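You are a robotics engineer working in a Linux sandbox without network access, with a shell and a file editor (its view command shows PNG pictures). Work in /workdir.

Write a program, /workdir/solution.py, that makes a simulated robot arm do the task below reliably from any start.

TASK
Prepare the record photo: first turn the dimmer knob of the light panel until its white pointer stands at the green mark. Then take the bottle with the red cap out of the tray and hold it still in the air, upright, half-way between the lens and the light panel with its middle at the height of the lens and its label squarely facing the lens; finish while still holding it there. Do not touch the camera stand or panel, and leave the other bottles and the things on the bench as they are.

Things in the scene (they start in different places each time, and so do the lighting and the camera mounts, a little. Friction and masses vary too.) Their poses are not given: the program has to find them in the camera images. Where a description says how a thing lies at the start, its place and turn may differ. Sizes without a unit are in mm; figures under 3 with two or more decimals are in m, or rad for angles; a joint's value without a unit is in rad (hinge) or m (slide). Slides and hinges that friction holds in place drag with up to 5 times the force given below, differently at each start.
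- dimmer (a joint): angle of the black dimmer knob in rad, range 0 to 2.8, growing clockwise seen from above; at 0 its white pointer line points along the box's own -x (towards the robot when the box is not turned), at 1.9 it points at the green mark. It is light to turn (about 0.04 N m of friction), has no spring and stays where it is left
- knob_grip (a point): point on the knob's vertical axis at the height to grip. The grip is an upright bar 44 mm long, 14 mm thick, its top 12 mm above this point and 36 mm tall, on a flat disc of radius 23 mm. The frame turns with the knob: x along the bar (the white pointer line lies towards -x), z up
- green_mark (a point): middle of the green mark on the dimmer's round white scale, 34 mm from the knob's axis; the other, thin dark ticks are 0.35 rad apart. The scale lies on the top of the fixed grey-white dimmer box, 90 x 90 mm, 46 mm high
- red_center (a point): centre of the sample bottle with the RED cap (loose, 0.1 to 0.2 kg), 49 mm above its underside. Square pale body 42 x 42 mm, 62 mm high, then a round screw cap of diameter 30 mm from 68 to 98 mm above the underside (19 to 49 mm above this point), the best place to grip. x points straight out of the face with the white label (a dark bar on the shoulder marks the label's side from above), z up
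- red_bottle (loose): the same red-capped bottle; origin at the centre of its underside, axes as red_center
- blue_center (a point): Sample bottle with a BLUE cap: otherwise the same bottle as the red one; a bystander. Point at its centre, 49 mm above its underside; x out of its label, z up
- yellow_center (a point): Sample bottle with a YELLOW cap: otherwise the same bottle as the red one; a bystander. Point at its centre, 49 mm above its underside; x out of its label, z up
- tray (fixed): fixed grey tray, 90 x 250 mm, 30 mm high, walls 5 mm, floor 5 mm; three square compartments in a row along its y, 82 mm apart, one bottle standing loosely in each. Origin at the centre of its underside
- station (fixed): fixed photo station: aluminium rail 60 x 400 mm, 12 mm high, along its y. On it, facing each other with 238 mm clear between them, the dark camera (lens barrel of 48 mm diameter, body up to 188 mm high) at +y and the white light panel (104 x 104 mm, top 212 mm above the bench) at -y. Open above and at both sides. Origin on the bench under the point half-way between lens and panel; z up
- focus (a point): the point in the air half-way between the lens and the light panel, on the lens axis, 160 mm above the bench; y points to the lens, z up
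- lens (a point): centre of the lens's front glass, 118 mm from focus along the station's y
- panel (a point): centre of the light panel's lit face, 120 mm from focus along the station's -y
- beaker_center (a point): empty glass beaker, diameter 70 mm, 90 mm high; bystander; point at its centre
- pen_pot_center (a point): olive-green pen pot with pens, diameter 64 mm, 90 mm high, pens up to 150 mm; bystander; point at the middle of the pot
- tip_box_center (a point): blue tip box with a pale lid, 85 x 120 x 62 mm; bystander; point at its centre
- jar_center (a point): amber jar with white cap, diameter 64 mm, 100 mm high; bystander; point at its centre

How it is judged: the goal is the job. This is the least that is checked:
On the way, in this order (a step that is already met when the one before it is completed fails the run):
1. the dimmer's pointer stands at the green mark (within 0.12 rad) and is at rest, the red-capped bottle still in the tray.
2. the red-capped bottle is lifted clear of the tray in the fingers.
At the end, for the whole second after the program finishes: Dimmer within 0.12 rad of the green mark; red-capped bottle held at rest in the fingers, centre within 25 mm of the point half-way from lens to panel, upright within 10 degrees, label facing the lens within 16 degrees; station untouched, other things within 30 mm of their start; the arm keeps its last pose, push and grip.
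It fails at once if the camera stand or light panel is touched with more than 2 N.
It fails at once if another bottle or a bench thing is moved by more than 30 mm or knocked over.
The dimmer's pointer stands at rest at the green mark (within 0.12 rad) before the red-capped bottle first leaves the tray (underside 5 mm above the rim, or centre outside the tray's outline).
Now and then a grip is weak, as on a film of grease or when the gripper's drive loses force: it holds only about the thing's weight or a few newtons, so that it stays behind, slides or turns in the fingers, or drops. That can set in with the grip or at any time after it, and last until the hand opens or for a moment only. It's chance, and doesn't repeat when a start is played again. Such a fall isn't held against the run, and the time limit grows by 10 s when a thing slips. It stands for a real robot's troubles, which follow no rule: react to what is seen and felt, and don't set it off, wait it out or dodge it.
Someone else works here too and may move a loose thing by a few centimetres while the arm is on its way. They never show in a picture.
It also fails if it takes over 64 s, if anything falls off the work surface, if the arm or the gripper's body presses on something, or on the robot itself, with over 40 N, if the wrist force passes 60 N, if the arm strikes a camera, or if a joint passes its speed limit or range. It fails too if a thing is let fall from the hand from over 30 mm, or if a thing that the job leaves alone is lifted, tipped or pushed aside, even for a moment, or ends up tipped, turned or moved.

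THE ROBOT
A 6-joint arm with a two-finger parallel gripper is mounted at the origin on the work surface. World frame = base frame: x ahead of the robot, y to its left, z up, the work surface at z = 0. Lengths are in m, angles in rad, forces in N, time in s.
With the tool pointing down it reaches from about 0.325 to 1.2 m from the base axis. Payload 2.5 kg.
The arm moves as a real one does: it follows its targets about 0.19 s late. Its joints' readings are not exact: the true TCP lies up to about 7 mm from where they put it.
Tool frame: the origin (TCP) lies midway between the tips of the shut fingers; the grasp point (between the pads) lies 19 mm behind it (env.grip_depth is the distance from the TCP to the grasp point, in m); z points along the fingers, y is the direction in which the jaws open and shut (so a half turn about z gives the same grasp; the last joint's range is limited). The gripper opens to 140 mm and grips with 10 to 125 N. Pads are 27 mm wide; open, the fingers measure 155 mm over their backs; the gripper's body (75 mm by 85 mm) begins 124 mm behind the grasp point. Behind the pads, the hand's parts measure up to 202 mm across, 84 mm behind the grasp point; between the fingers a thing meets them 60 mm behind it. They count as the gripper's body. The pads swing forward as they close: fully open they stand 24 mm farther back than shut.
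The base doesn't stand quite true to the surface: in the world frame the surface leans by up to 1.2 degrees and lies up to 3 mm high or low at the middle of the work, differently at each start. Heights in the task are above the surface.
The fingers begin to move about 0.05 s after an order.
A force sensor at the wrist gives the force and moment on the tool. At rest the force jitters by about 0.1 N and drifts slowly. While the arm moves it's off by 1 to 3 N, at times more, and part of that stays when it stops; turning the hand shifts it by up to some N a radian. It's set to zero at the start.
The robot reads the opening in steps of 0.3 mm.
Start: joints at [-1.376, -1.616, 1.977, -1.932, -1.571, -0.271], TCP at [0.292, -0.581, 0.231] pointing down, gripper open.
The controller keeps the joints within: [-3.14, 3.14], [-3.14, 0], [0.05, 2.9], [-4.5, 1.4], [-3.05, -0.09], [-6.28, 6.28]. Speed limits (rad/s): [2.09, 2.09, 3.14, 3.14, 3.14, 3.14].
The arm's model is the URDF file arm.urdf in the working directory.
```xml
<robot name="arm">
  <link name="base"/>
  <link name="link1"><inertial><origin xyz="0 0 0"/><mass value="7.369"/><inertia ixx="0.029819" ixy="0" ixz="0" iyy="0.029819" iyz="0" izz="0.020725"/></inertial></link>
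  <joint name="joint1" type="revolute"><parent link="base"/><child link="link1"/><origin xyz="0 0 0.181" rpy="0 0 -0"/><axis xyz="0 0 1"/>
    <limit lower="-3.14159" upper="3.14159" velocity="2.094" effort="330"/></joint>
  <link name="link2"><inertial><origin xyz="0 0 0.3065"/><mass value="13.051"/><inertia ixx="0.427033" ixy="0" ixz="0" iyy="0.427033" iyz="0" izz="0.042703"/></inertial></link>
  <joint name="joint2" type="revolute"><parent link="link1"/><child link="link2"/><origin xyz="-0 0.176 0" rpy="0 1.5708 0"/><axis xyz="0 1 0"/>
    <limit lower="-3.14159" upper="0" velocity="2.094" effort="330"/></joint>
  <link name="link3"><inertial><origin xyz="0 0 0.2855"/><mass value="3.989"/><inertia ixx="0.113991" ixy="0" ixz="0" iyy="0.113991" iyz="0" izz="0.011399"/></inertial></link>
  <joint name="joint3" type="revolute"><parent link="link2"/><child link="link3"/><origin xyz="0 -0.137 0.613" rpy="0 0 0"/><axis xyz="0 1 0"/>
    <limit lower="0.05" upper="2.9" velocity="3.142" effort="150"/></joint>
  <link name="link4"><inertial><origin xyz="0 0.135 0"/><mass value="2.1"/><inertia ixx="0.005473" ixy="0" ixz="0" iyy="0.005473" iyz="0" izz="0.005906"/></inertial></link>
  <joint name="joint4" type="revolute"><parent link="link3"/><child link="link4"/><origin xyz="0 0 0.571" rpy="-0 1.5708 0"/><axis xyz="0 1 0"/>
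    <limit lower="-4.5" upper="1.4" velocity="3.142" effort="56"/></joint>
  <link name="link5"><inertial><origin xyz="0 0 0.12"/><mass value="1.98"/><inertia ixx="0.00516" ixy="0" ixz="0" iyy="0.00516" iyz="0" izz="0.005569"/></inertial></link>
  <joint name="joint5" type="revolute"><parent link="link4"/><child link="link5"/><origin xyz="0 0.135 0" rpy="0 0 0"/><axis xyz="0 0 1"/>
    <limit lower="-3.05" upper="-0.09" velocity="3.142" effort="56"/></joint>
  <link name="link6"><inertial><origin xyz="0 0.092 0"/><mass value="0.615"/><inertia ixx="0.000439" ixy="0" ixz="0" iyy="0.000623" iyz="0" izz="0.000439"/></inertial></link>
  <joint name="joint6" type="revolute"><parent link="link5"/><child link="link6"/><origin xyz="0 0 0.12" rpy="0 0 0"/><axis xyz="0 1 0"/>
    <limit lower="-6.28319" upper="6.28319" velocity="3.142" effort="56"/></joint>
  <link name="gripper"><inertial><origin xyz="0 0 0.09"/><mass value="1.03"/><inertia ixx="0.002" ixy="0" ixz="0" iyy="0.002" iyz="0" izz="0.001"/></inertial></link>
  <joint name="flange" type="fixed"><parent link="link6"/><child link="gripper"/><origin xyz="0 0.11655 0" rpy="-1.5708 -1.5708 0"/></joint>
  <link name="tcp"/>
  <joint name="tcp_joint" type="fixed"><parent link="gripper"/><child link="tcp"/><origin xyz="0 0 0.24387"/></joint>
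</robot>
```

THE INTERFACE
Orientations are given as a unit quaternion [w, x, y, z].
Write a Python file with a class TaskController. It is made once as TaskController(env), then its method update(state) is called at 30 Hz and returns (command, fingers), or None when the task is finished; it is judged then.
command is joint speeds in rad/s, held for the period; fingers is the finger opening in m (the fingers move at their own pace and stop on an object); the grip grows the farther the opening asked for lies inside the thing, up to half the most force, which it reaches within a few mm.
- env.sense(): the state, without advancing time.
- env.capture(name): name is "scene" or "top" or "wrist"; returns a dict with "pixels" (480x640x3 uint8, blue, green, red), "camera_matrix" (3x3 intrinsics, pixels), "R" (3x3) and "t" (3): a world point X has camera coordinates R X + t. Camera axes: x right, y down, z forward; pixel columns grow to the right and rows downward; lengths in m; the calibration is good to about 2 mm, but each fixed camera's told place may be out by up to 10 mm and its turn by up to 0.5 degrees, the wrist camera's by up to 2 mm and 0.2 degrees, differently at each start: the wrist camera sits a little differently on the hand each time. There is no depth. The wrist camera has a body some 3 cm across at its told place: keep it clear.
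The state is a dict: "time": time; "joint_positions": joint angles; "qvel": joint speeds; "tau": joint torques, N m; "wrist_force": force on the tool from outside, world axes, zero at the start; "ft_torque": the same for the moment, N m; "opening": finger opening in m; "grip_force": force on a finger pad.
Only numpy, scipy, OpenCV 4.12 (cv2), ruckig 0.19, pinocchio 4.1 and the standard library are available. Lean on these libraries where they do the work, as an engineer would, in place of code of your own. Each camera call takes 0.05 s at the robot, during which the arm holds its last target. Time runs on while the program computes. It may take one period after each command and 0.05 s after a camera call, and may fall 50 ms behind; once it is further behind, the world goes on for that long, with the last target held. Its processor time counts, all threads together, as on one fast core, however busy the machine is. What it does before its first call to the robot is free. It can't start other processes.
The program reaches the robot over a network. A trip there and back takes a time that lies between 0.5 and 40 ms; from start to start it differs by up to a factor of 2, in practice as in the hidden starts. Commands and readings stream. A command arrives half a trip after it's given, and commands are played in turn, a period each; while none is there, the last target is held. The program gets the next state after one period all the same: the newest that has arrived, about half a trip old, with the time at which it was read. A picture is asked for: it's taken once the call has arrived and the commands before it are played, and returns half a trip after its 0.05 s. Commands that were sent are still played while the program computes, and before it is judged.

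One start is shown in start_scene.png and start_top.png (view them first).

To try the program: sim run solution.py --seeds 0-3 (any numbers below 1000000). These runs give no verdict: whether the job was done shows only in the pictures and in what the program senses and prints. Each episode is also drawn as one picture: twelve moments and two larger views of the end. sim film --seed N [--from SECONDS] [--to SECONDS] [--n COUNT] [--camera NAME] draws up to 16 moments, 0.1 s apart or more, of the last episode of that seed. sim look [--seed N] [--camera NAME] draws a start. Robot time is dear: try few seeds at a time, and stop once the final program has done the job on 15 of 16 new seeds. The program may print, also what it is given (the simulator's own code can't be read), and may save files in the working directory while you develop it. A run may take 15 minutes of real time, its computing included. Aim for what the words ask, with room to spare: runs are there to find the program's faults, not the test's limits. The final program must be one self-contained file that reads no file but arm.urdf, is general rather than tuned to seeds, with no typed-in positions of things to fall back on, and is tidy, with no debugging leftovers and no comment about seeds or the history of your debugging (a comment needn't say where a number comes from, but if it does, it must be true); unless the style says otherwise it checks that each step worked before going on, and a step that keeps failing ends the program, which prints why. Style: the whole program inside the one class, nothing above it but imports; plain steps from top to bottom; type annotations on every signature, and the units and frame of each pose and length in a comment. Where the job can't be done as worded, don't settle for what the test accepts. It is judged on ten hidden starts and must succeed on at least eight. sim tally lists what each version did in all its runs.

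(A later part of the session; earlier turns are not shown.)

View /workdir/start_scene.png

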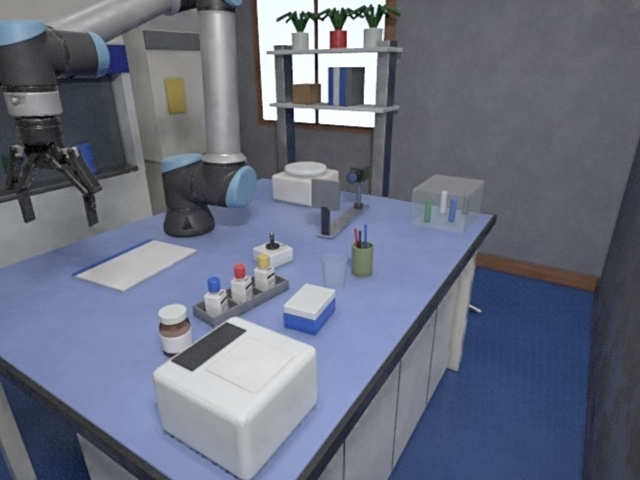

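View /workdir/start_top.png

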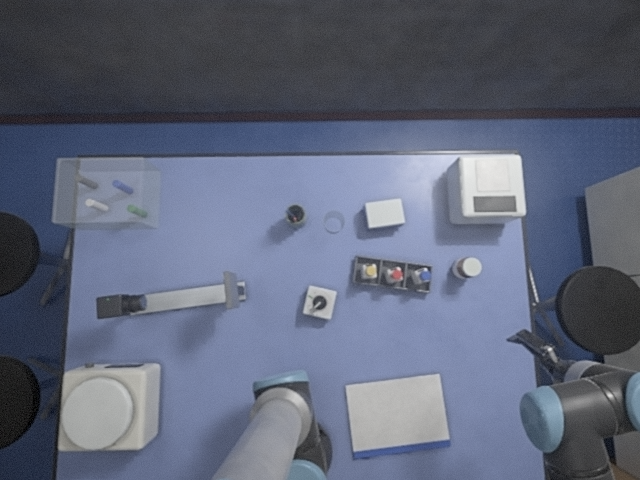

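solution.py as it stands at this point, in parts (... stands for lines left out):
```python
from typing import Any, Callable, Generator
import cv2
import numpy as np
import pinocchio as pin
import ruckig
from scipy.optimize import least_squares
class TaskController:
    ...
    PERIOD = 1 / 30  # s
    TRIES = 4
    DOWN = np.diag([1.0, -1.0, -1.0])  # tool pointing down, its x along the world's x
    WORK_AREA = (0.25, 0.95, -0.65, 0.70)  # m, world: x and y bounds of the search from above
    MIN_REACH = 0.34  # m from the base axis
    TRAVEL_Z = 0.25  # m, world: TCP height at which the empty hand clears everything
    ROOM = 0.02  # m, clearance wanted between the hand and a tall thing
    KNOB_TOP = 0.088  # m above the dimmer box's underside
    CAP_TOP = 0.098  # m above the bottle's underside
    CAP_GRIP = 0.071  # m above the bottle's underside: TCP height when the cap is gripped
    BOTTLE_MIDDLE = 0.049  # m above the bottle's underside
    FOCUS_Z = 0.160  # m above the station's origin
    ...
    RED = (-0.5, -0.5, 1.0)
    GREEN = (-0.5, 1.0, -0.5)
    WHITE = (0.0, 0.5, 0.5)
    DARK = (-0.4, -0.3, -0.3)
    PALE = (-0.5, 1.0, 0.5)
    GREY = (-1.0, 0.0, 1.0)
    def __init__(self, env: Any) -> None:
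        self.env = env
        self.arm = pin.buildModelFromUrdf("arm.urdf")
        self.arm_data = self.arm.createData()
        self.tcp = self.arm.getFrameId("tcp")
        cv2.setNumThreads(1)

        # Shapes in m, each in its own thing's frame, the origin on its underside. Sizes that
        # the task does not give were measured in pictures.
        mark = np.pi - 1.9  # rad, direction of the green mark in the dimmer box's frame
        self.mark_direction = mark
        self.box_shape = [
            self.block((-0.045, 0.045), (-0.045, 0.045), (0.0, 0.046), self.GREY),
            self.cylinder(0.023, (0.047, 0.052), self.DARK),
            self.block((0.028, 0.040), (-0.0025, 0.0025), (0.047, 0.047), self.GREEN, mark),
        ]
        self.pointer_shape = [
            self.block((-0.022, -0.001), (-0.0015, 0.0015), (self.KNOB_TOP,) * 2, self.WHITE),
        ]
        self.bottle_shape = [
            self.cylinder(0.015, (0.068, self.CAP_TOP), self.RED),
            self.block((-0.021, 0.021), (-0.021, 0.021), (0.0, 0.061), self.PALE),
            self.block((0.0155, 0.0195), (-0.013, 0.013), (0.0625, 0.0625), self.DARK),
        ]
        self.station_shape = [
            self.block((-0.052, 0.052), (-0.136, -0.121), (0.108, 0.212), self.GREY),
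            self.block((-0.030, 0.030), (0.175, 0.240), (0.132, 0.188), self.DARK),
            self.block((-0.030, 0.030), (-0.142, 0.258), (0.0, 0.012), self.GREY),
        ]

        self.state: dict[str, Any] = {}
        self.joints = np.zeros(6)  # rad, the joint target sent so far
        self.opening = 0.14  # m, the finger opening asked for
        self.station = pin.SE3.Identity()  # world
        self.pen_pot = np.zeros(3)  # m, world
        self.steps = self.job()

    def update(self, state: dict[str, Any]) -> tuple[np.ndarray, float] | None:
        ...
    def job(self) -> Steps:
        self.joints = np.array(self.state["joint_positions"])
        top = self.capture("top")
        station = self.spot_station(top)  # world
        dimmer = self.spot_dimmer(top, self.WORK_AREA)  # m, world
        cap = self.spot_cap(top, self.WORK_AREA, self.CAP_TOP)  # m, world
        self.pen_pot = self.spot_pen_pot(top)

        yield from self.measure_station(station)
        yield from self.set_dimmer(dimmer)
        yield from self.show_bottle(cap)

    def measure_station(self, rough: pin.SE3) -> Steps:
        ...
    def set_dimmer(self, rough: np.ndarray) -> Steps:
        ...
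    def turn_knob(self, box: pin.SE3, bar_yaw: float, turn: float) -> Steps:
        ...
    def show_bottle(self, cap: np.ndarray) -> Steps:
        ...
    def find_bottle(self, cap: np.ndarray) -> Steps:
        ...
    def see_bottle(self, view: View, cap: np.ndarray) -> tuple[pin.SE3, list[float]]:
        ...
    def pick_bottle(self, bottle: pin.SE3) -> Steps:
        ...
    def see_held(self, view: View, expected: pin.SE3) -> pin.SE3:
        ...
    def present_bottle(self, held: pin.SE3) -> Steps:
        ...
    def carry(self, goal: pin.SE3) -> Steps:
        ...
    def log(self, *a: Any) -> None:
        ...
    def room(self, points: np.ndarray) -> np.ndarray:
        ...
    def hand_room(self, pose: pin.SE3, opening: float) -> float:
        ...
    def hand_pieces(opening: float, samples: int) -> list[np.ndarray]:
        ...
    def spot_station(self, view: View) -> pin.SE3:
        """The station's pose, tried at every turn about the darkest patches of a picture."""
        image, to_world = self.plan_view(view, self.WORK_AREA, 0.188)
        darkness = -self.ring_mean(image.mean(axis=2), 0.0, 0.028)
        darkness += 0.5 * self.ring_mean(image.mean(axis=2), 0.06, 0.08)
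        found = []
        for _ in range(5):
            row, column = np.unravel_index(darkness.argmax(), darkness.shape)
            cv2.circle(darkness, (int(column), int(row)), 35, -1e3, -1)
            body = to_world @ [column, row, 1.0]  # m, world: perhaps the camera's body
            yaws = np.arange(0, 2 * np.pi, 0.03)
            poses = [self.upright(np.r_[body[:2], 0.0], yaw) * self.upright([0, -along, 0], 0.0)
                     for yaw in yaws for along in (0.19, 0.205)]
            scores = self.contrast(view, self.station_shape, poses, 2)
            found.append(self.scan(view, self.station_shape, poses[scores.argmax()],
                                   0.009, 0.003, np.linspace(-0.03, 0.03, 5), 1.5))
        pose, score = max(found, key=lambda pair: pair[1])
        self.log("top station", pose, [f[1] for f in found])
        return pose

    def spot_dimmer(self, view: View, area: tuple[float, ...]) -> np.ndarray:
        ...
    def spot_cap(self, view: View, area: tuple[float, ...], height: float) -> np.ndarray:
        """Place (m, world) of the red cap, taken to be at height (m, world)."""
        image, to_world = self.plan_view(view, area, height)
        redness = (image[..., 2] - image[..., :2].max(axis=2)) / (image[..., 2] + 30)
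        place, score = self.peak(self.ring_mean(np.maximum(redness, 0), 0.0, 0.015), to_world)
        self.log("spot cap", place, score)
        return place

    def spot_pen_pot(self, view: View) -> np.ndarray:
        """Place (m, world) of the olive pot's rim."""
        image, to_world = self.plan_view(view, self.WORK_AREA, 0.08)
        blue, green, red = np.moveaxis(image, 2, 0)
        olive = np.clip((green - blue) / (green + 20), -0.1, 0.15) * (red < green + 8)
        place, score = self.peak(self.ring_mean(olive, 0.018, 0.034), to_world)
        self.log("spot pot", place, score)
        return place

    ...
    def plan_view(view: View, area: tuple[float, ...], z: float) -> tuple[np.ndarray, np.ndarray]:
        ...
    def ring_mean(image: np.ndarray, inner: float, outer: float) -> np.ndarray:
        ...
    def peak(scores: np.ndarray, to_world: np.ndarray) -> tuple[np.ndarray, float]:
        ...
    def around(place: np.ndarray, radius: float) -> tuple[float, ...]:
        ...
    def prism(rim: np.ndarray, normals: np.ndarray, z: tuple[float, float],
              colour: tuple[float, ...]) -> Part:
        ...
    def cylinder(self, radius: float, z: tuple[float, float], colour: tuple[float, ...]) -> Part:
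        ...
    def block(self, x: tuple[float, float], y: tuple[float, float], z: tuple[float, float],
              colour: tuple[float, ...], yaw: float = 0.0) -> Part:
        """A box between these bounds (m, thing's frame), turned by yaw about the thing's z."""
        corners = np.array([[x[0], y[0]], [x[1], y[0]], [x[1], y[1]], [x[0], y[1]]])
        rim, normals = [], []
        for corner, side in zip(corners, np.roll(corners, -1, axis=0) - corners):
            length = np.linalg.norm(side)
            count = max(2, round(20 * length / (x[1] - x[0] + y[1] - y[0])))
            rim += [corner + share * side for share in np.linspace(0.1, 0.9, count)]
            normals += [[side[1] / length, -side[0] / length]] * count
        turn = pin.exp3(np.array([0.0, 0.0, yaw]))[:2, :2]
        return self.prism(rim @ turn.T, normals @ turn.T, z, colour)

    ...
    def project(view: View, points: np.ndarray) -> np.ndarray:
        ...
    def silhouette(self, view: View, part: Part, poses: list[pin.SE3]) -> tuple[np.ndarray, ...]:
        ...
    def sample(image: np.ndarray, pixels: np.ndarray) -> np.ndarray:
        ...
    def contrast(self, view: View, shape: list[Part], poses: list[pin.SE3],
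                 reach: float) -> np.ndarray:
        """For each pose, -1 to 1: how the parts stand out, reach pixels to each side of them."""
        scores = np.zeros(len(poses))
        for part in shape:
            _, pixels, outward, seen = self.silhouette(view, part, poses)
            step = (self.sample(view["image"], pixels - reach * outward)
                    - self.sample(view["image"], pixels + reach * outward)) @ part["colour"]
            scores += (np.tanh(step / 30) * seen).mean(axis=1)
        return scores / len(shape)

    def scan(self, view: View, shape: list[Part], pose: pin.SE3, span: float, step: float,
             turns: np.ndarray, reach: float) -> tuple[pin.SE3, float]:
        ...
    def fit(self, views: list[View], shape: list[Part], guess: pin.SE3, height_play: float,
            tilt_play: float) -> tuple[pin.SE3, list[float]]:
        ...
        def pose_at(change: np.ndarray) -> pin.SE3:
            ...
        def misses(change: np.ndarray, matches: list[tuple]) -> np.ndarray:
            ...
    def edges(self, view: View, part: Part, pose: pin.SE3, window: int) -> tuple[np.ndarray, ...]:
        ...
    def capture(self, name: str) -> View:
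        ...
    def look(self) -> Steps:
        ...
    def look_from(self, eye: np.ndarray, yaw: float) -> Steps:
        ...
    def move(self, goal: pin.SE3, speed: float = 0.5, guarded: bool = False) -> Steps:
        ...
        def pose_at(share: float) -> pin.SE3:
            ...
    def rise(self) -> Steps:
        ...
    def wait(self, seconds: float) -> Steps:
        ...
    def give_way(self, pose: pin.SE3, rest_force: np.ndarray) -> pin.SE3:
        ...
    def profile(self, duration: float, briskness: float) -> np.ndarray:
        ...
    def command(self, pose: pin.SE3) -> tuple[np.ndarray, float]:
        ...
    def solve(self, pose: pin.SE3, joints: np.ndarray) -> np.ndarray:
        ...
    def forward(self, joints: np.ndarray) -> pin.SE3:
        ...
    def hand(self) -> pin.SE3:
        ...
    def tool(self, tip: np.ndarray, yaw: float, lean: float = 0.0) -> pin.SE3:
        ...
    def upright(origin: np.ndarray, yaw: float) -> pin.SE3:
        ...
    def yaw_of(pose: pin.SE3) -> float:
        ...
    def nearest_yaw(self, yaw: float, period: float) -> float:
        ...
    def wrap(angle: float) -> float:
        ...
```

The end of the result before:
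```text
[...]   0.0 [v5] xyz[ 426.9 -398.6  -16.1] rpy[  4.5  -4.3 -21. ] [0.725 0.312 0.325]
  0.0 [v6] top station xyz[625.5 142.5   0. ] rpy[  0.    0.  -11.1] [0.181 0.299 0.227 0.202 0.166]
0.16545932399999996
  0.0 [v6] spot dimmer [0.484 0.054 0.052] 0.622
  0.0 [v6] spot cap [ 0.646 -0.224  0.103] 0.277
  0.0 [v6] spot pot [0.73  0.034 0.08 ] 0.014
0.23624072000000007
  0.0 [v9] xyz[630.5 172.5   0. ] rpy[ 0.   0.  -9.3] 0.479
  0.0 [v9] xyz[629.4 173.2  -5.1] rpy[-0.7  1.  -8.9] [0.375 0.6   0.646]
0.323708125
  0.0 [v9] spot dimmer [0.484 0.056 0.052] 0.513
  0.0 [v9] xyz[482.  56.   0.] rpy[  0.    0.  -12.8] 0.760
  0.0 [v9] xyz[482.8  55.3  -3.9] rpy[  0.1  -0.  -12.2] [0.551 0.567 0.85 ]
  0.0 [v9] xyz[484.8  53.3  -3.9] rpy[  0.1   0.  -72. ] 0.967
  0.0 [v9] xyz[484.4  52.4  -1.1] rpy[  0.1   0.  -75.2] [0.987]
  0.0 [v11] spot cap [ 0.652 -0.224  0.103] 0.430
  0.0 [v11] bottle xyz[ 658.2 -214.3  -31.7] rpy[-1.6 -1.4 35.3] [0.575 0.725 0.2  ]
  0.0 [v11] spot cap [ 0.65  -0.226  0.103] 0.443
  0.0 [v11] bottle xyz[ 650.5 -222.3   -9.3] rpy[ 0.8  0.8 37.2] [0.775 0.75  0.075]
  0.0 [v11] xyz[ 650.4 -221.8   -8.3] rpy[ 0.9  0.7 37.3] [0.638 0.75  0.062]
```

```bash
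cd /workdir; cat >> off.py <<'E'
def draw(v,shape,pose,S=4,size=600):
    P=[T.silhouette(v,p,[pose]) for p in shape]; px=np.concatenate([p[1][0] for p in P]); ok=np.concatenate([p[3][0] for p in P])
    return dr(v['image'],px,ok,size)
def dr(img,px,ok,size=600):
    c=(px.min(0)+px.max(0))/2; S=size/(np.ptp(px,axis=0).max()*1.3+10)
    M=np.c_[np.eye(2)*S,size/2-c*S]; im=cv2.warpAffine(img,M,(size,size),flags=cv2.INTER_CUBIC).clip(0,255).astype(np.uint8)
    for p,k in zip(px,ok): cv2.circle(im,tuple(((p-c)*S+size/2).round().astype(int).tolist()),2,(0,255,255) if k else (255,0,255),-1)
    return im
def grid(L,n,f='m0.png'):
    L=L+[L[0]*0]*(-len(L)%n); cv2.imwrite(f,np.vstack([np.hstack(L[i:i+n]) for i in range(0,len(L),n)]))
E
cat > t2.py <<'E'
exec(open('off.py').read())
L=[]
for f,st in zip(sorted(glob.glob('d/ex_*')),[T.upright([.57,.19,0],-.04),T.upright([.6255,.1425,0],-.19)]):
    o=pickle.load(open(f,'rb')); top=V(o['top'],'top'); cap=T.spot_cap(top,T.WORK_AREA,.103);d=T.spot_dimmer(top,T.WORK_AREA)
    st=T.scan(top,T.station_shape,st,.03,.003,np.linspace(-.05,.05,7),1.5);T.log(*st,[T.contrast(top,[p],[st[0]],2)[0] for p in T.station_shape]);st=st[0]
    L.append(draw(top,T.station_shape,st,size=480))
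    v=[V(o[n]) for n in('st1','st2','dim0')]
    g=T.scan(v[0],T.station_shape,st,.03,.005,np.linspace(-.045,.045,7),5);s=T.fit(v,T.station_shape,g[0],.02,.01);T.log(*s)
    L.append(draw(v[0],T.station_shape,s[0],size=480))
    c=T.spot_dimmer(v[2],T.around(d,.05))
    b=T.scan(v[2],T.box_shape,T.upright(np.r_[c[:2],0],0),.006,.002,np.arange(0,6.28,.06),2)
    b=T.fit(v,T.box_shape,b[0],.01,.005); L.append(draw(v[2],T.box_shape,b[0],size=480))
    r=[V(o[n],w=.05) for n in('red0','red1')]
    b=T.see_bottle(r[1],cap);L.append(draw(r[1],T.bottle_shape,b[0],size=480))
    im,A=T.plan_view(top,T.WORK_AREA,.08)
    print(im[int((.034+.65)/.002)-16:int((.034+.65)/.002)+17:3,int((.73-.25)/.002)].round())
grid(L,4)
E
python t2.py
```

View /workdir/m0.png

```text
d/run_1799216386214.pkl
  0.0 [v0] spot cap [ 0.404 -0.398  0.103] 0.257
  0.0 [v0] spot dimmer [0.454 0.032 0.052] 0.523
  0.0 [v0] xyz[564. 202.   0.] rpy[ 0.   0.  -3.2] 0.487 [0.325 0.698 0.587]
  0.0 [v3] xyz[572.3 199.3   2.7] rpy[ 1.5 -0.2 -2.9] [0.5   0.619 0.461]
  0.0 [v3] spot dimmer [0.464 0.028 0.052] 0.761
  0.0 [v5] spot cap [ 0.414 -0.406  0.103] 0.467
  0.0 [v5] bottle xyz[ 429.9 -401.7  -23.1] rpy[  3.1  -6.  -27. ] [0.725 0.15  0.425]
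[[143. 114. 104.]
 [140. 112. 103.]
 [132. 107.  98.]
 [124. 108. 100.]
 [118. 111. 107.]
 [ 77.  70.  71.]
 [ 97.  81.  87.]
 [128. 105. 110.]
 [ 93.  73.  75.]
 [ 76.  63.  63.]
 [ 75.  66.  64.]]
  0.0 [v6] spot cap [ 0.646 -0.224  0.103] 0.277
  0.0 [v6] spot dimmer [0.484 0.054 0.052] 0.622
  0.0 [v6] xyz[631.5 172.5   0. ] rpy[ 0.   0.  -9.9] 0.429 [0.123 0.718 0.6  ]
  0.0 [v9] xyz[629.4 173.1  -5.3] rpy[-0.7  1.  -8.9] [0.352 0.6   0.646]
  0.0 [v9] spot dimmer [0.484 0.056 0.052] 0.513
  0.0 [v11] spot cap [ 0.65  -0.226  0.103] 0.443
  0.0 [v11] bottle xyz[ 650.5 -222.3   -9.3] rpy[ 0.8  0.8 37.2] [0.775 0.75  0.075]
[[129. 116. 106.]
 [ 82.  84.  77.]
 [ 26.  30.  25.]
 [ 40.  40.  35.]
 [ 64.  60.  57.]
 [ 39.  39.  41.]
 [ 32.  39.  49.]
 [ 44.  55.  69.]
 [ 53.  65.  78.]
 [ 57.  67.  74.]
 [ 73.  73.  74.]]
```

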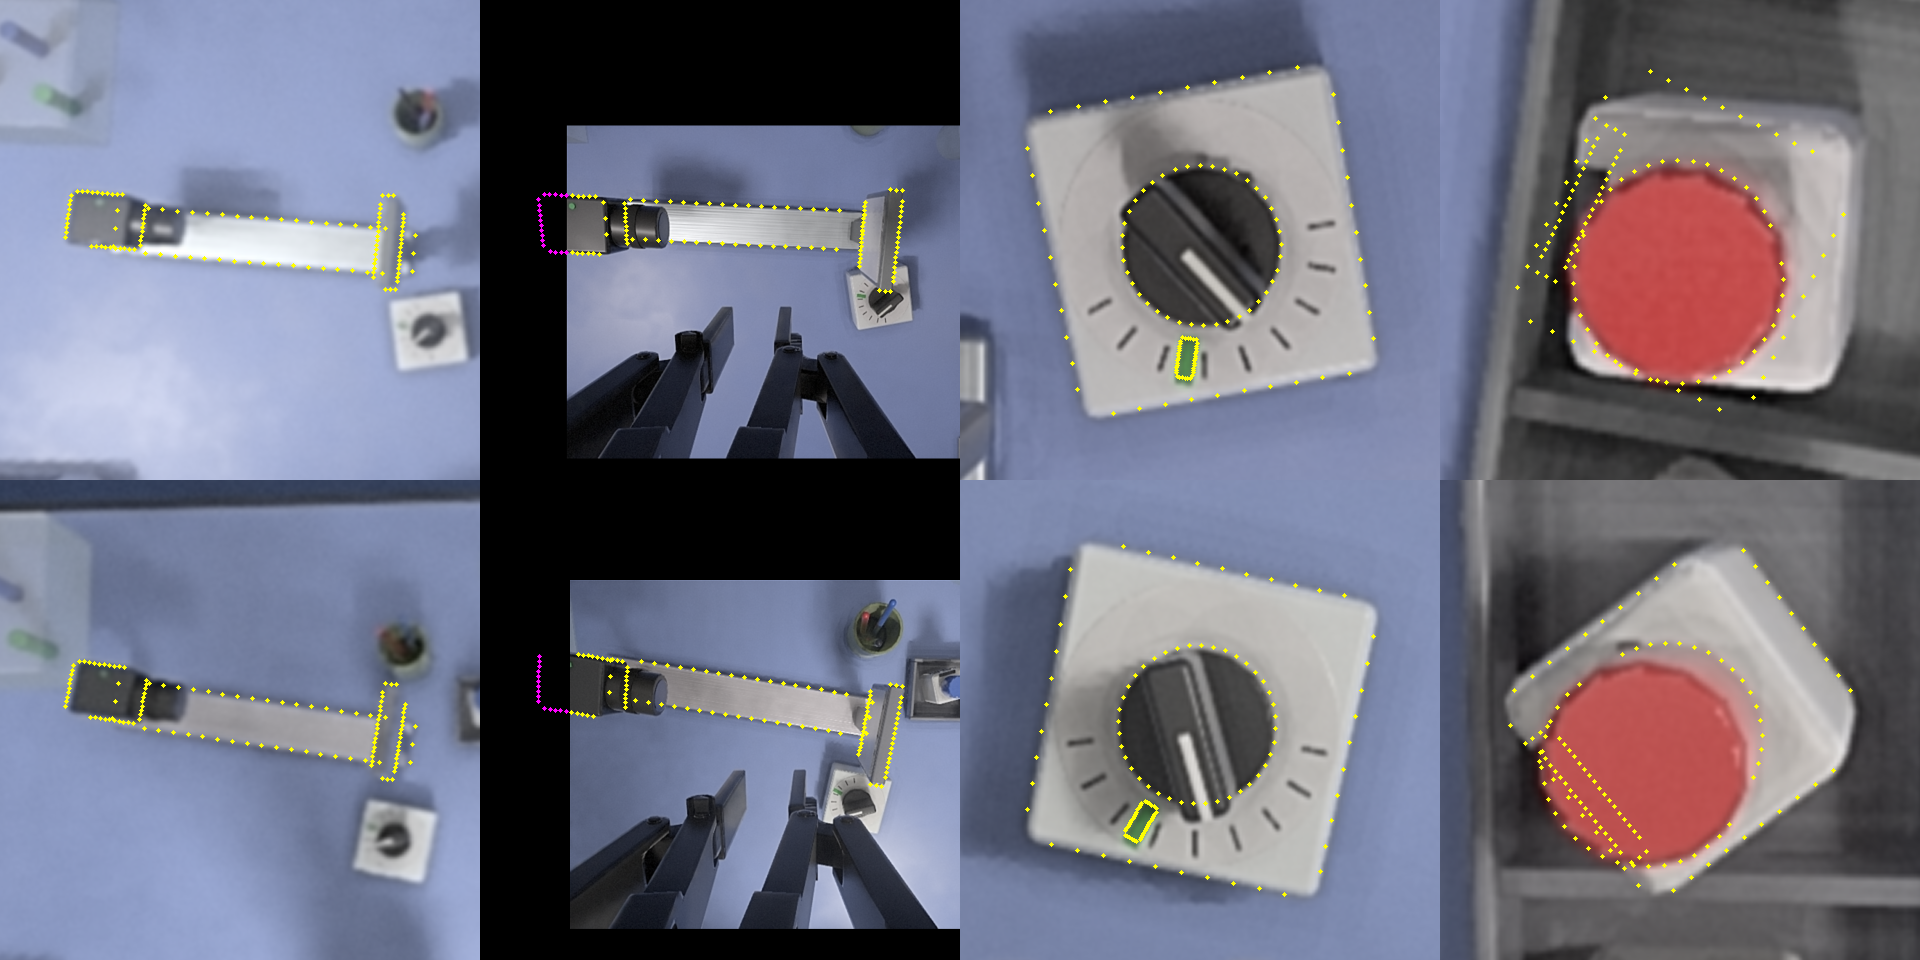

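```bash
cd /workdir; python - <<'E'
s=open('solution.py').read()
a=s.index("        image, to_world = self.plan_view(view, self.WORK_AREA, 0.188)"); b=s.index("        pose, score = max(found")
s=s[:a]+'''        image, to_world = self.plan_view(view, self.WORK_AREA, 0.188)
        blue = np.log(image[..., 0] + 10)
        darkness = self.ring_mean(blue, 0.05, 0.07) - self.ring_mean(blue, 0.0, 0.03)
        found = []
        for _ in range(6):
            body, _ = self.peak(darkness, to_world)  # m, world: perhaps the camera's body
            cv2.circle(darkness, cv2.minMaxLoc(darkness)[3], 40, -10.0, -1)
            poses = [self.upright(np.r_[body[:2], 0.0], yaw) * self.upright([0, -along, 0], 0.0)
                     for yaw in np.arange(0, 2 * np.pi, 0.03) for along in (0.17, 0.185, 0.2)]
            scores = self.contrast(view, self.station_shape, poses, 3)
            found.append(self.scan(view, self.station_shape, poses[scores.argmax()],
                                   0.016, 0.004, np.linspace(-0.03, 0.03, 5), 2))
'''+s[b:]
s=s.replace('''np.clip((green - blue) / (green + 20), -0.1, 0.15) * (red < green + 8)
        place, score = self.peak(self.ring_mean(olive, 0.018, 0.034), to_world)''','''np.clip((green - blue) / (green + 20) + 0.05, 0.0, 0.2) * (red < green + 5)
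        dark = np.clip(1 - blue / np.median(blue), 0.0, None)
        place, score = self.peak(self.ring_mean(olive * dark, 0.0, 0.034), to_world)''')
s=s.replace("self.cylinder(0.015, (0.068, self.CAP_TOP), self.RED)","self.cylinder(0.015, (self.CAP_TOP,) * 2, self.RED)")
open('solution.py','w').write(s)
E
cat > t3.py <<'E'
exec(open('off.py').read())
c=pickle.load(open(sorted(glob.glob('d/start_*'))[0],'rb'))['top'];L=[]
out=[]
T.log=lambda *a: out.append(a)
for f in sorted(glob.glob('looks/top*')):
    out.clear();c=dict(c,pixels=cv2.imread(f)); top=V(c,'top');im=c['pixels'].copy();t=time.process_time()
    st=T.spot_station(top);P=[T.spot_dimmer(top,T.WORK_AREA),T.spot_cap(top,T.WORK_AREA,.103),T.spot_pen_pot(top)]
    print(f,np.sort(out[0][2])[::-1][:2],np.argmax(out[0][2]),np.array([o[2] for o in out[1:]]),round(time.process_time()-t,2))
    for p in T.station_shape:
        for q in T.silhouette(top,p,[st])[1][0]: im[int(q[1]+.5),int(q[0]+.5)]=(0,255,255)
    for p,col in zip(P,[(0,255,0),(0,0,255),(255,0,255)]): cv2.circle(im,tuple(T.project(top,p).astype(int).tolist()),14,col,1)
    L.append(im[160:340,70:470])
grid(L,5)
E
python t3.py
```

View /workdir/m0.png

```text
d/run_1799216420805.pkl
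looks/top_10.png [0.4628 0.2204] 4 [0.4878 0.2554 0.0359] 0.38
looks/top_11.png [0.4718 0.2491] 0 [0.6368 0.2736 0.0367] 0.35
looks/top_12.png [0.3562 0.3562] 3 [0.6944 0.2673 0.0476] 0.35
looks/top_13.png [0.4101 0.3522] 2 [0.5186 0.2801 0.0097] 0.34
looks/top_14.png [0.3965 0.3681] 0 [0.6671 0.3109 0.0479] 0.34
looks/top_15.png [0.4162 0.2703] 2 [0.4563 0.1947 0.0114] 0.35
looks/top_16.png [0.3953 0.2809] 2 [0.6777 0.2436 0.0437] 0.36
looks/top_17.png [0.3285 0.3142] 3 [0.5032 0.2548 0.0076] 0.36
looks/top_18.png [0.4457 0.3215] 2 [0.7628 0.3168 0.0525] 0.36
looks/top_19.png [0.3488 0.3299] 5 [0.5862 0.2376 0.0122] 0.35
looks/top_20.png [0.348  0.3125] 2 [0.6383 0.1682 0.0479] 0.35
looks/top_21.png [0.4758 0.3291] 5 [0.5972 0.3102 0.0201] 0.35
looks/top_22.png [0.4109 0.3045] 2 [0.69   0.3124 0.0489] 0.38
looks/top_23.png [0.4227 0.2714] 1 [0.7538 0.2614 0.0563] 0.37
looks/top_24.png [0.3793 0.2716] 3 [0.7266 0.2665 0.0152] 0.35
looks/top_25.png [0.3422 0.2778] 2 [0.4653 0.2385 0.0049] 0.35
looks/top_26.png [0.4478 0.2578] 2 [0.6379 0.2821 0.0258] 0.36
looks/top_27.png [0.4088 0.3534] 2 [0.7931 0.3063 0.0427] 0.36
looks/top_28.png [0.4565 0.2828] 3 [0.6312 0.3164 0.0369] 0.36
looks/top_29.png [0.3848 0.3059] 2 [0.5471 0.3496 0.0493] 0.35
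looks/top_30.png [0.4041 0.3784] 4 [0.4935 0.2676 0.0185] 0.35
looks/top_31.png [0.4424 0.3315] 0 [0.6747 0.3037 0.0512] 0.36
looks/top_32.png [0.3695 0.3172] 1 [0.5615 0.3328 0.0462] 0.36
looks/top_33.png [0.4175 0.3064] 1 [0.6886 0.2809 0.0509] 0.35
looks/top_34.png [0.4145 0.2713] 1 [0.5159 0.2336 0.0056] 0.36
looks/top_35.png [0.423  0.2989] 1 [0.4543 0.1956 0.0069] 0.36
looks/top_36.png [0.4269 0.317 ] 0 [0.5752 0.2622 0.0155] 0.36
looks/top_37.png [0.3682 0.3048] 2 [0.7053 0.3403 0.0489] 0.37
looks/top_38.png [0.4135 0.2778] 1 [0.5769 0.27   0.0113] 0.38
looks/top_39.png [0.4171 0.2833] 2 [0.6343 0.2982 0.0524] 0.36
looks/top_40.png [0.3449 0.3259] 2 [0.5999 0.2709 0.0267] 0.35
looks/top_41.png [0.4437 0.3201] 0 [0.568  0.2818 0.0121] 0.36
looks/top_42.png [0.4306 0.2834] 0 [0.4241 0.2419 0.0044] 0.35
looks/top_43.png [0.378  0.2825] 3 [0.6446 0.3056 0.0468] 0.36
looks/top_44.png [0.4586 0.3066] 2 [0.612  0.3055 0.0532] 0.38
looks/top_45.png [0.4444 0.2648] 2 [0.6667 0.2702 0.035 ] 0.35
looks/top_46.png [0.4446 0.3077] 1 [0.7502 0.2954 0.0414] 0.35
looks/top_47.png [0.4343 0.4177] 0 [0.6642 0.2731 0.047 ] 0.35
looks/top_48.png [0.3428 0.3164] 2 [0.5986 0.3223 0.0476] 0.36
looks/top_49.png [0.4564 0.2705] 2 [0.5359 0.2588 0.0116] 0.38
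```

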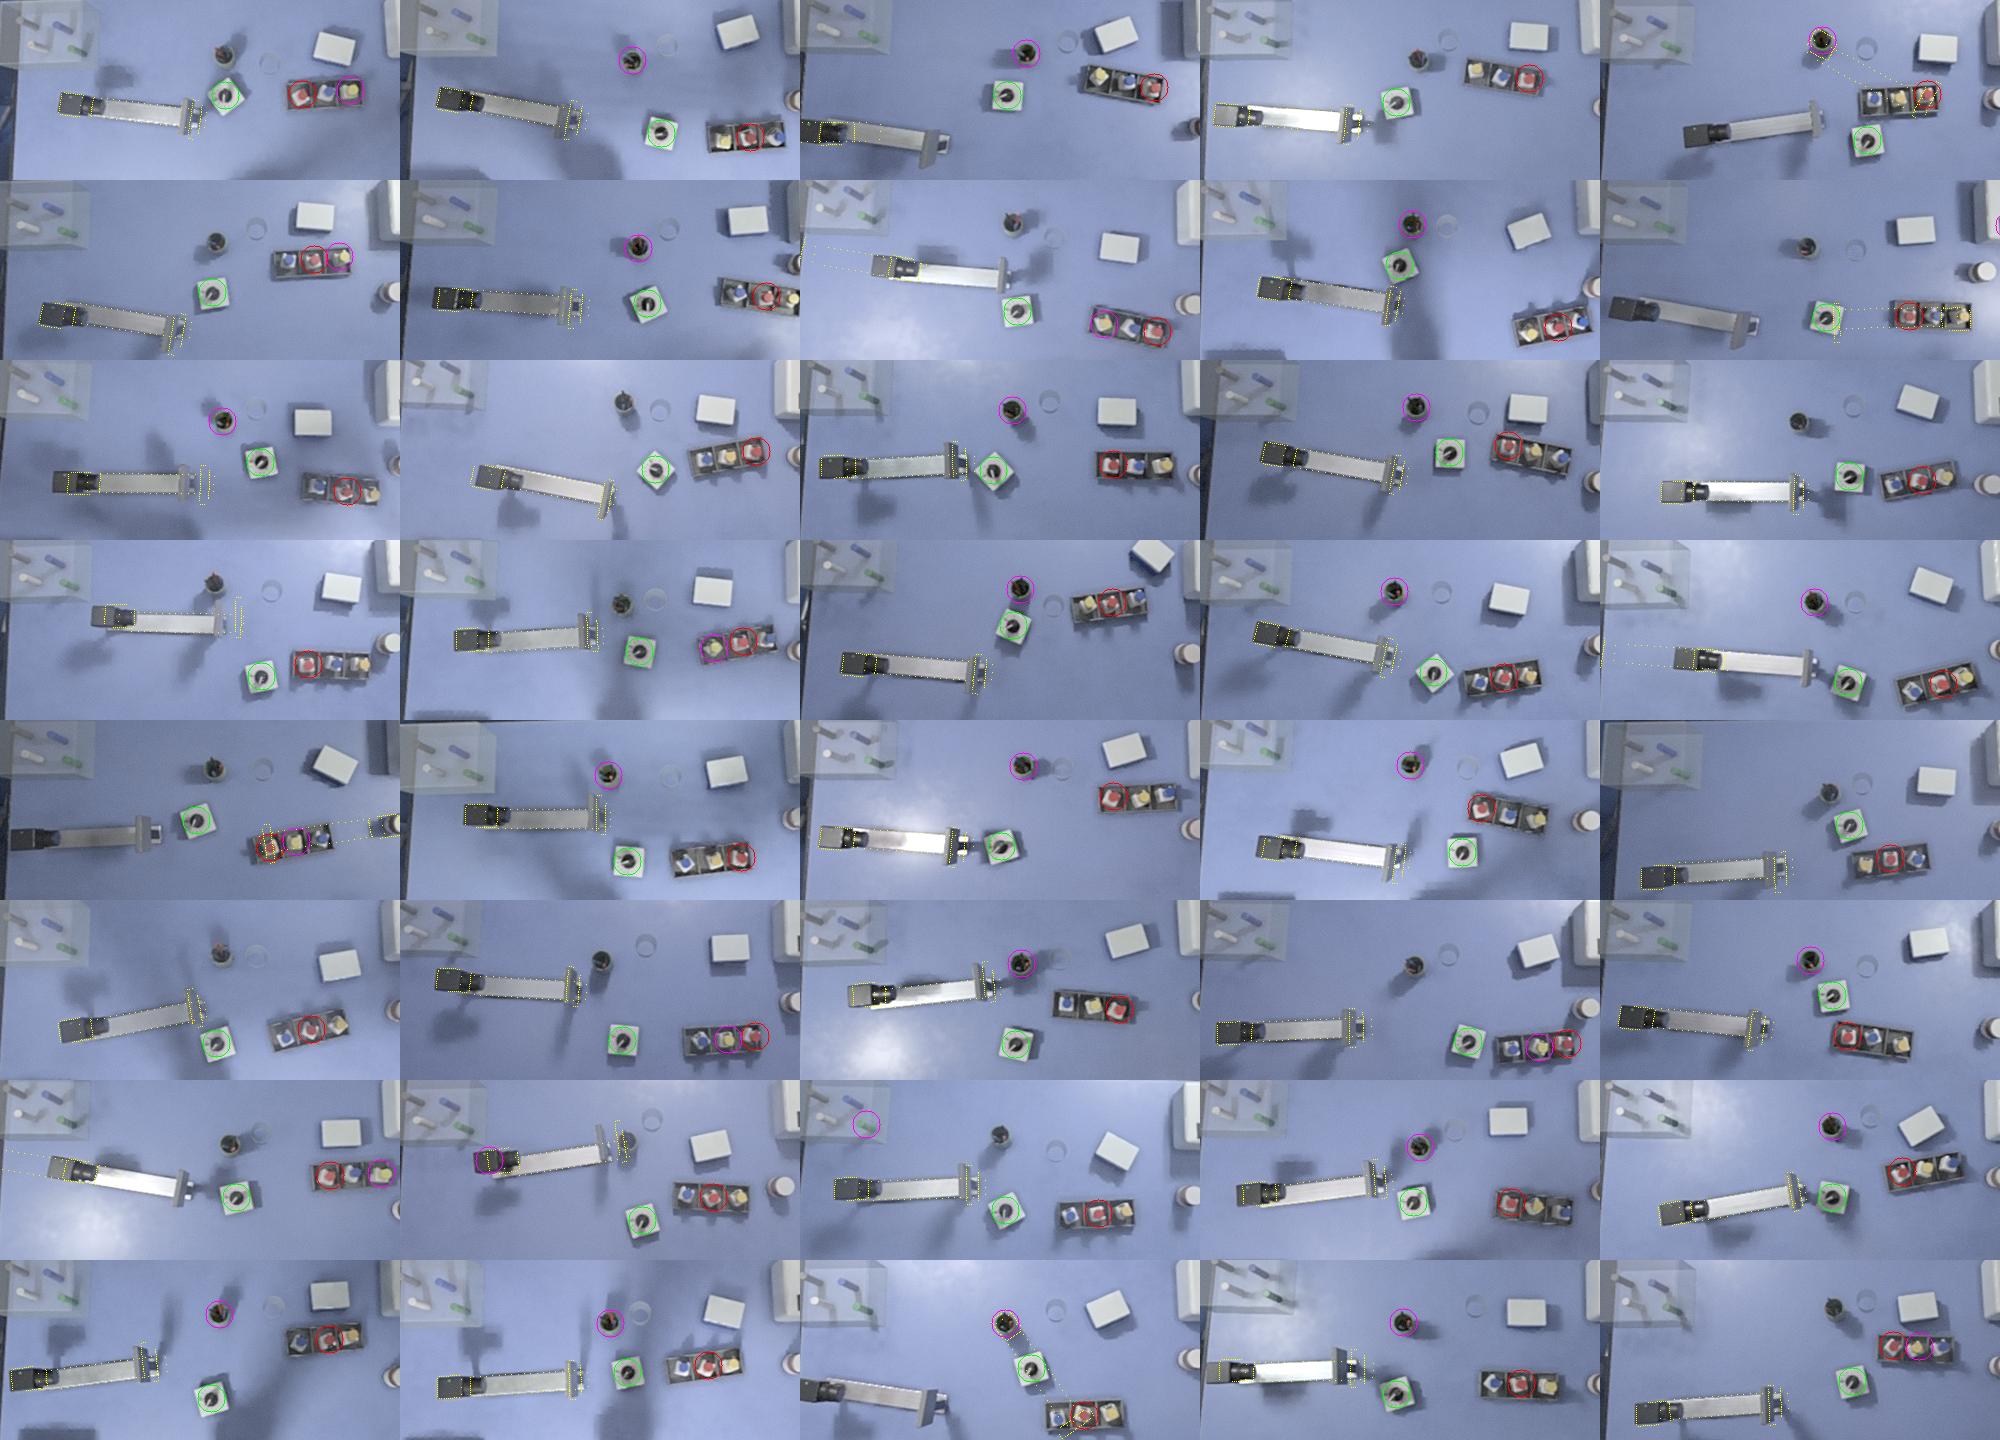

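```bash
cd /workdir; python - <<'E'
s=open('solution.py').read()
a=s.index("        self.station_shape = ["); b=s.index("        self.state: dict")
s=s[:a]+'''        self.station_shape = [  # rail between lens and panel, camera body, lens barrel, panel
            self.block((-0.030, 0.030), (-0.120, 0.140), (0.0, 0.012), self.GREY, sides="EW"),
            self.block((-0.030, 0.030), (0.175, 0.240), (0.132, 0.188), self.DARK, sides="ENW"),
            self.block((-0.024, 0.024), (0.118, 0.165), (0.160, 0.160), self.DARK, sides="SEW"),
            self.block((-0.052, 0.052), (-0.136, -0.121), (0.108, 0.212), self.GREY),
        ]

'''+s[b:]
s=s.replace('''yaw: float = 0.0) -> Part:
        """A box between these bounds (m, thing's frame), turned by yaw about the thing's z."""''','''yaw: float = 0.0, sides: str = "SENW") -> Part:
        """A box between these bounds (m, thing's frame), turned by yaw about the thing's z.
        sides names those that show as edges: E is at +x, N at +y."""''')
s=s.replace('''        for corner, side in zip(corners, np.roll(corners, -1, axis=0) - corners):
''','''        for name, corner, side in zip("SENW", corners, np.roll(corners, -1, axis=0) - corners):
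            if name not in sides:
                continue
''')
s=s.replace('''        scores = np.zeros(len(poses))
''','''        scores = []
''').replace('''scores += (np.tanh(step / 30) * seen).mean(axis=1)
        return scores / len(shape)''','''scores.append((np.tanh(step / 30) * seen).mean(axis=1))
        return (np.mean(scores, axis=0) + np.min(scores[:2], axis=0)) / 2''')
s=s.replace("for along in (0.17, 0.185, 0.2)]","for along in (0.16, 0.18, 0.2)]").replace("for _ in range(6):\n            body","for _ in range(8):\n            body")
a=s.index("    def spot_pen_pot"); b=s.index('        self.log("spot pot"')
s=s[:a]+'''    def spot_pen_pot(self, view: View, station: pin.SE3) -> np.ndarray:
        """Place (m, world) of the dark round thing with bench all round it; the camera of the
        station (pose in the world) looks much the same and is left out."""
        image, to_world = self.plan_view(view, self.WORK_AREA, 0.09)
        blue, red = image[..., 0], image[..., 2]
        thing = np.clip(1.2 - 4 * (blue - red) / (blue + 10), 0, 1)  # the bench is blue
        dark = thing * np.clip(1 - blue / np.median(blue), 0, 0.5) * 2
        scores = self.ring_mean(dark, 0.0, 0.03) - self.ring_mean(thing, 0.045, 0.06)
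        camera = self.project(view, station.act(np.array([0.0, 0.19, 0.17])))  # pixel
        camera = np.linalg.solve(view["projection"] @ np.vstack([to_world, [0, 0, 1]]),
                                 [*camera, 1.0])
        cv2.circle(scores, (camera[:2] / camera[2]).astype(int).tolist(), 45, -1.0, -1)
        place, score = self.peak(scores, to_world)
'''+s[b:]
s=s.replace("self.spot_pen_pot(top)","self.spot_pen_pot(top, station)")
open('solution.py','w').write(s)
E
sed -i 's/T.spot_pen_pot(top)/T.spot_pen_pot(top,st)/' t3.py; python t3.py
```

View /workdir/m0.png

```text
d/run_1799216478122.pkl
looks/top_10.png [0.6063 0.2551] 4 [0.4878 0.2554 0.5038] 0.59
looks/top_11.png [0.5901 0.2853] 0 [0.6368 0.2736 0.6149] 0.57
looks/top_12.png [0.5086 0.3957] 3 [0.6944 0.2673 0.6996] 0.57
looks/top_13.png [0.5772 0.3134] 2 [0.5186 0.2801 0.4822] 0.58
looks/top_14.png [0.6534 0.3142] 1 [0.6671 0.3109 0.651 ] 0.63
looks/top_15.png [0.5939 0.216 ] 2 [0.4563 0.1947 0.3829] 0.66
looks/top_16.png [0.5874 0.5824] 6 [0.6777 0.2436 0.6894] 0.56
looks/top_17.png [0.6588 0.2693] 3 [0.5032 0.2548 0.5024] 0.56
looks/top_18.png [0.6753 0.3117] 2 [0.7628 0.3168 0.7097] 0.56
looks/top_19.png [0.5387 0.3111] 3 [0.5862 0.2376 0.4518] 0.56
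looks/top_20.png [0.6255 0.2639] 2 [0.6383 0.1682 0.6158] 0.55
looks/top_21.png [0.7064 0.2612] 5 [0.5972 0.3102 0.372 ] 0.56
looks/top_22.png [0.5777 0.422 ] 2 [0.69   0.3124 0.6863] 0.56
looks/top_23.png [0.5811 0.2483] 1 [0.7538 0.2614 0.6821] 0.56
looks/top_24.png [0.6279 0.2543] 3 [0.7266 0.2665 0.5057] 0.57
looks/top_25.png [0.6373 0.316 ] 2 [0.4653 0.2385 0.4022] 0.56
looks/top_26.png [0.6593 0.2931] 2 [0.6379 0.2821 0.663 ] 0.55
looks/top_27.png [0.5745 0.3087] 2 [0.7931 0.3063 0.6626] 0.55
looks/top_28.png [0.581  0.3351] 3 [0.6312 0.3164 0.62  ] 0.55
looks/top_29.png [0.7197 0.3404] 2 [0.5471 0.3496 0.6303] 0.55
looks/top_30.png [0.4938 0.3221] 1 [0.4935 0.2676 0.5569] 0.54
looks/top_31.png [0.6119 0.3056] 0 [0.6747 0.3037 0.6551] 0.59
looks/top_32.png [0.4938 0.3743] 1 [0.5615 0.3328 0.6737] 0.57
looks/top_33.png [0.7232 0.2679] 1 [0.6886 0.2809 0.6926] 0.56
looks/top_34.png [0.5209 0.2287] 1 [0.5159 0.2336 0.3669] 0.58
looks/top_35.png [0.5854 0.3048] 1 [0.4543 0.1956 0.484 ] 0.58
looks/top_36.png [0.6108 0.5678] 0 [0.5752 0.2622 0.461 ] 0.56
looks/top_37.png [0.6456 0.3229] 2 [0.7053 0.3403 0.6875] 0.56
looks/top_38.png [0.5403 0.2407] 1 [0.5769 0.27   0.4888] 0.56
looks/top_39.png [0.5845 0.2724] 2 [0.6343 0.2982 0.6926] 0.56
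looks/top_40.png [0.6402 0.3403] 2 [0.5999 0.2709 0.6238] 0.58
looks/top_41.png [0.6713 0.4646] 0 [0.568  0.2818 0.246 ] 0.62
looks/top_42.png [0.6155 0.225 ] 0 [0.4241 0.2419 0.3437] 0.58
looks/top_43.png [0.6734 0.2861] 3 [0.6446 0.3056 0.6813] 0.61
looks/top_44.png [0.6692 0.2945] 2 [0.612  0.3055 0.6965] 0.68
looks/top_45.png [0.6082 0.2346] 2 [0.6667 0.2702 0.6798] 0.56
looks/top_46.png [0.6883 0.3254] 1 [0.7502 0.2954 0.696 ] 0.67
looks/top_47.png [0.5298 0.3457] 4 [0.6642 0.2731 0.6242] 0.6
looks/top_48.png [0.5011 0.3378] 2 [0.5986 0.3223 0.6747] 0.58
looks/top_49.png [0.5785 0.3061] 2 [0.5359 0.2588 0.5199] 0.59
```

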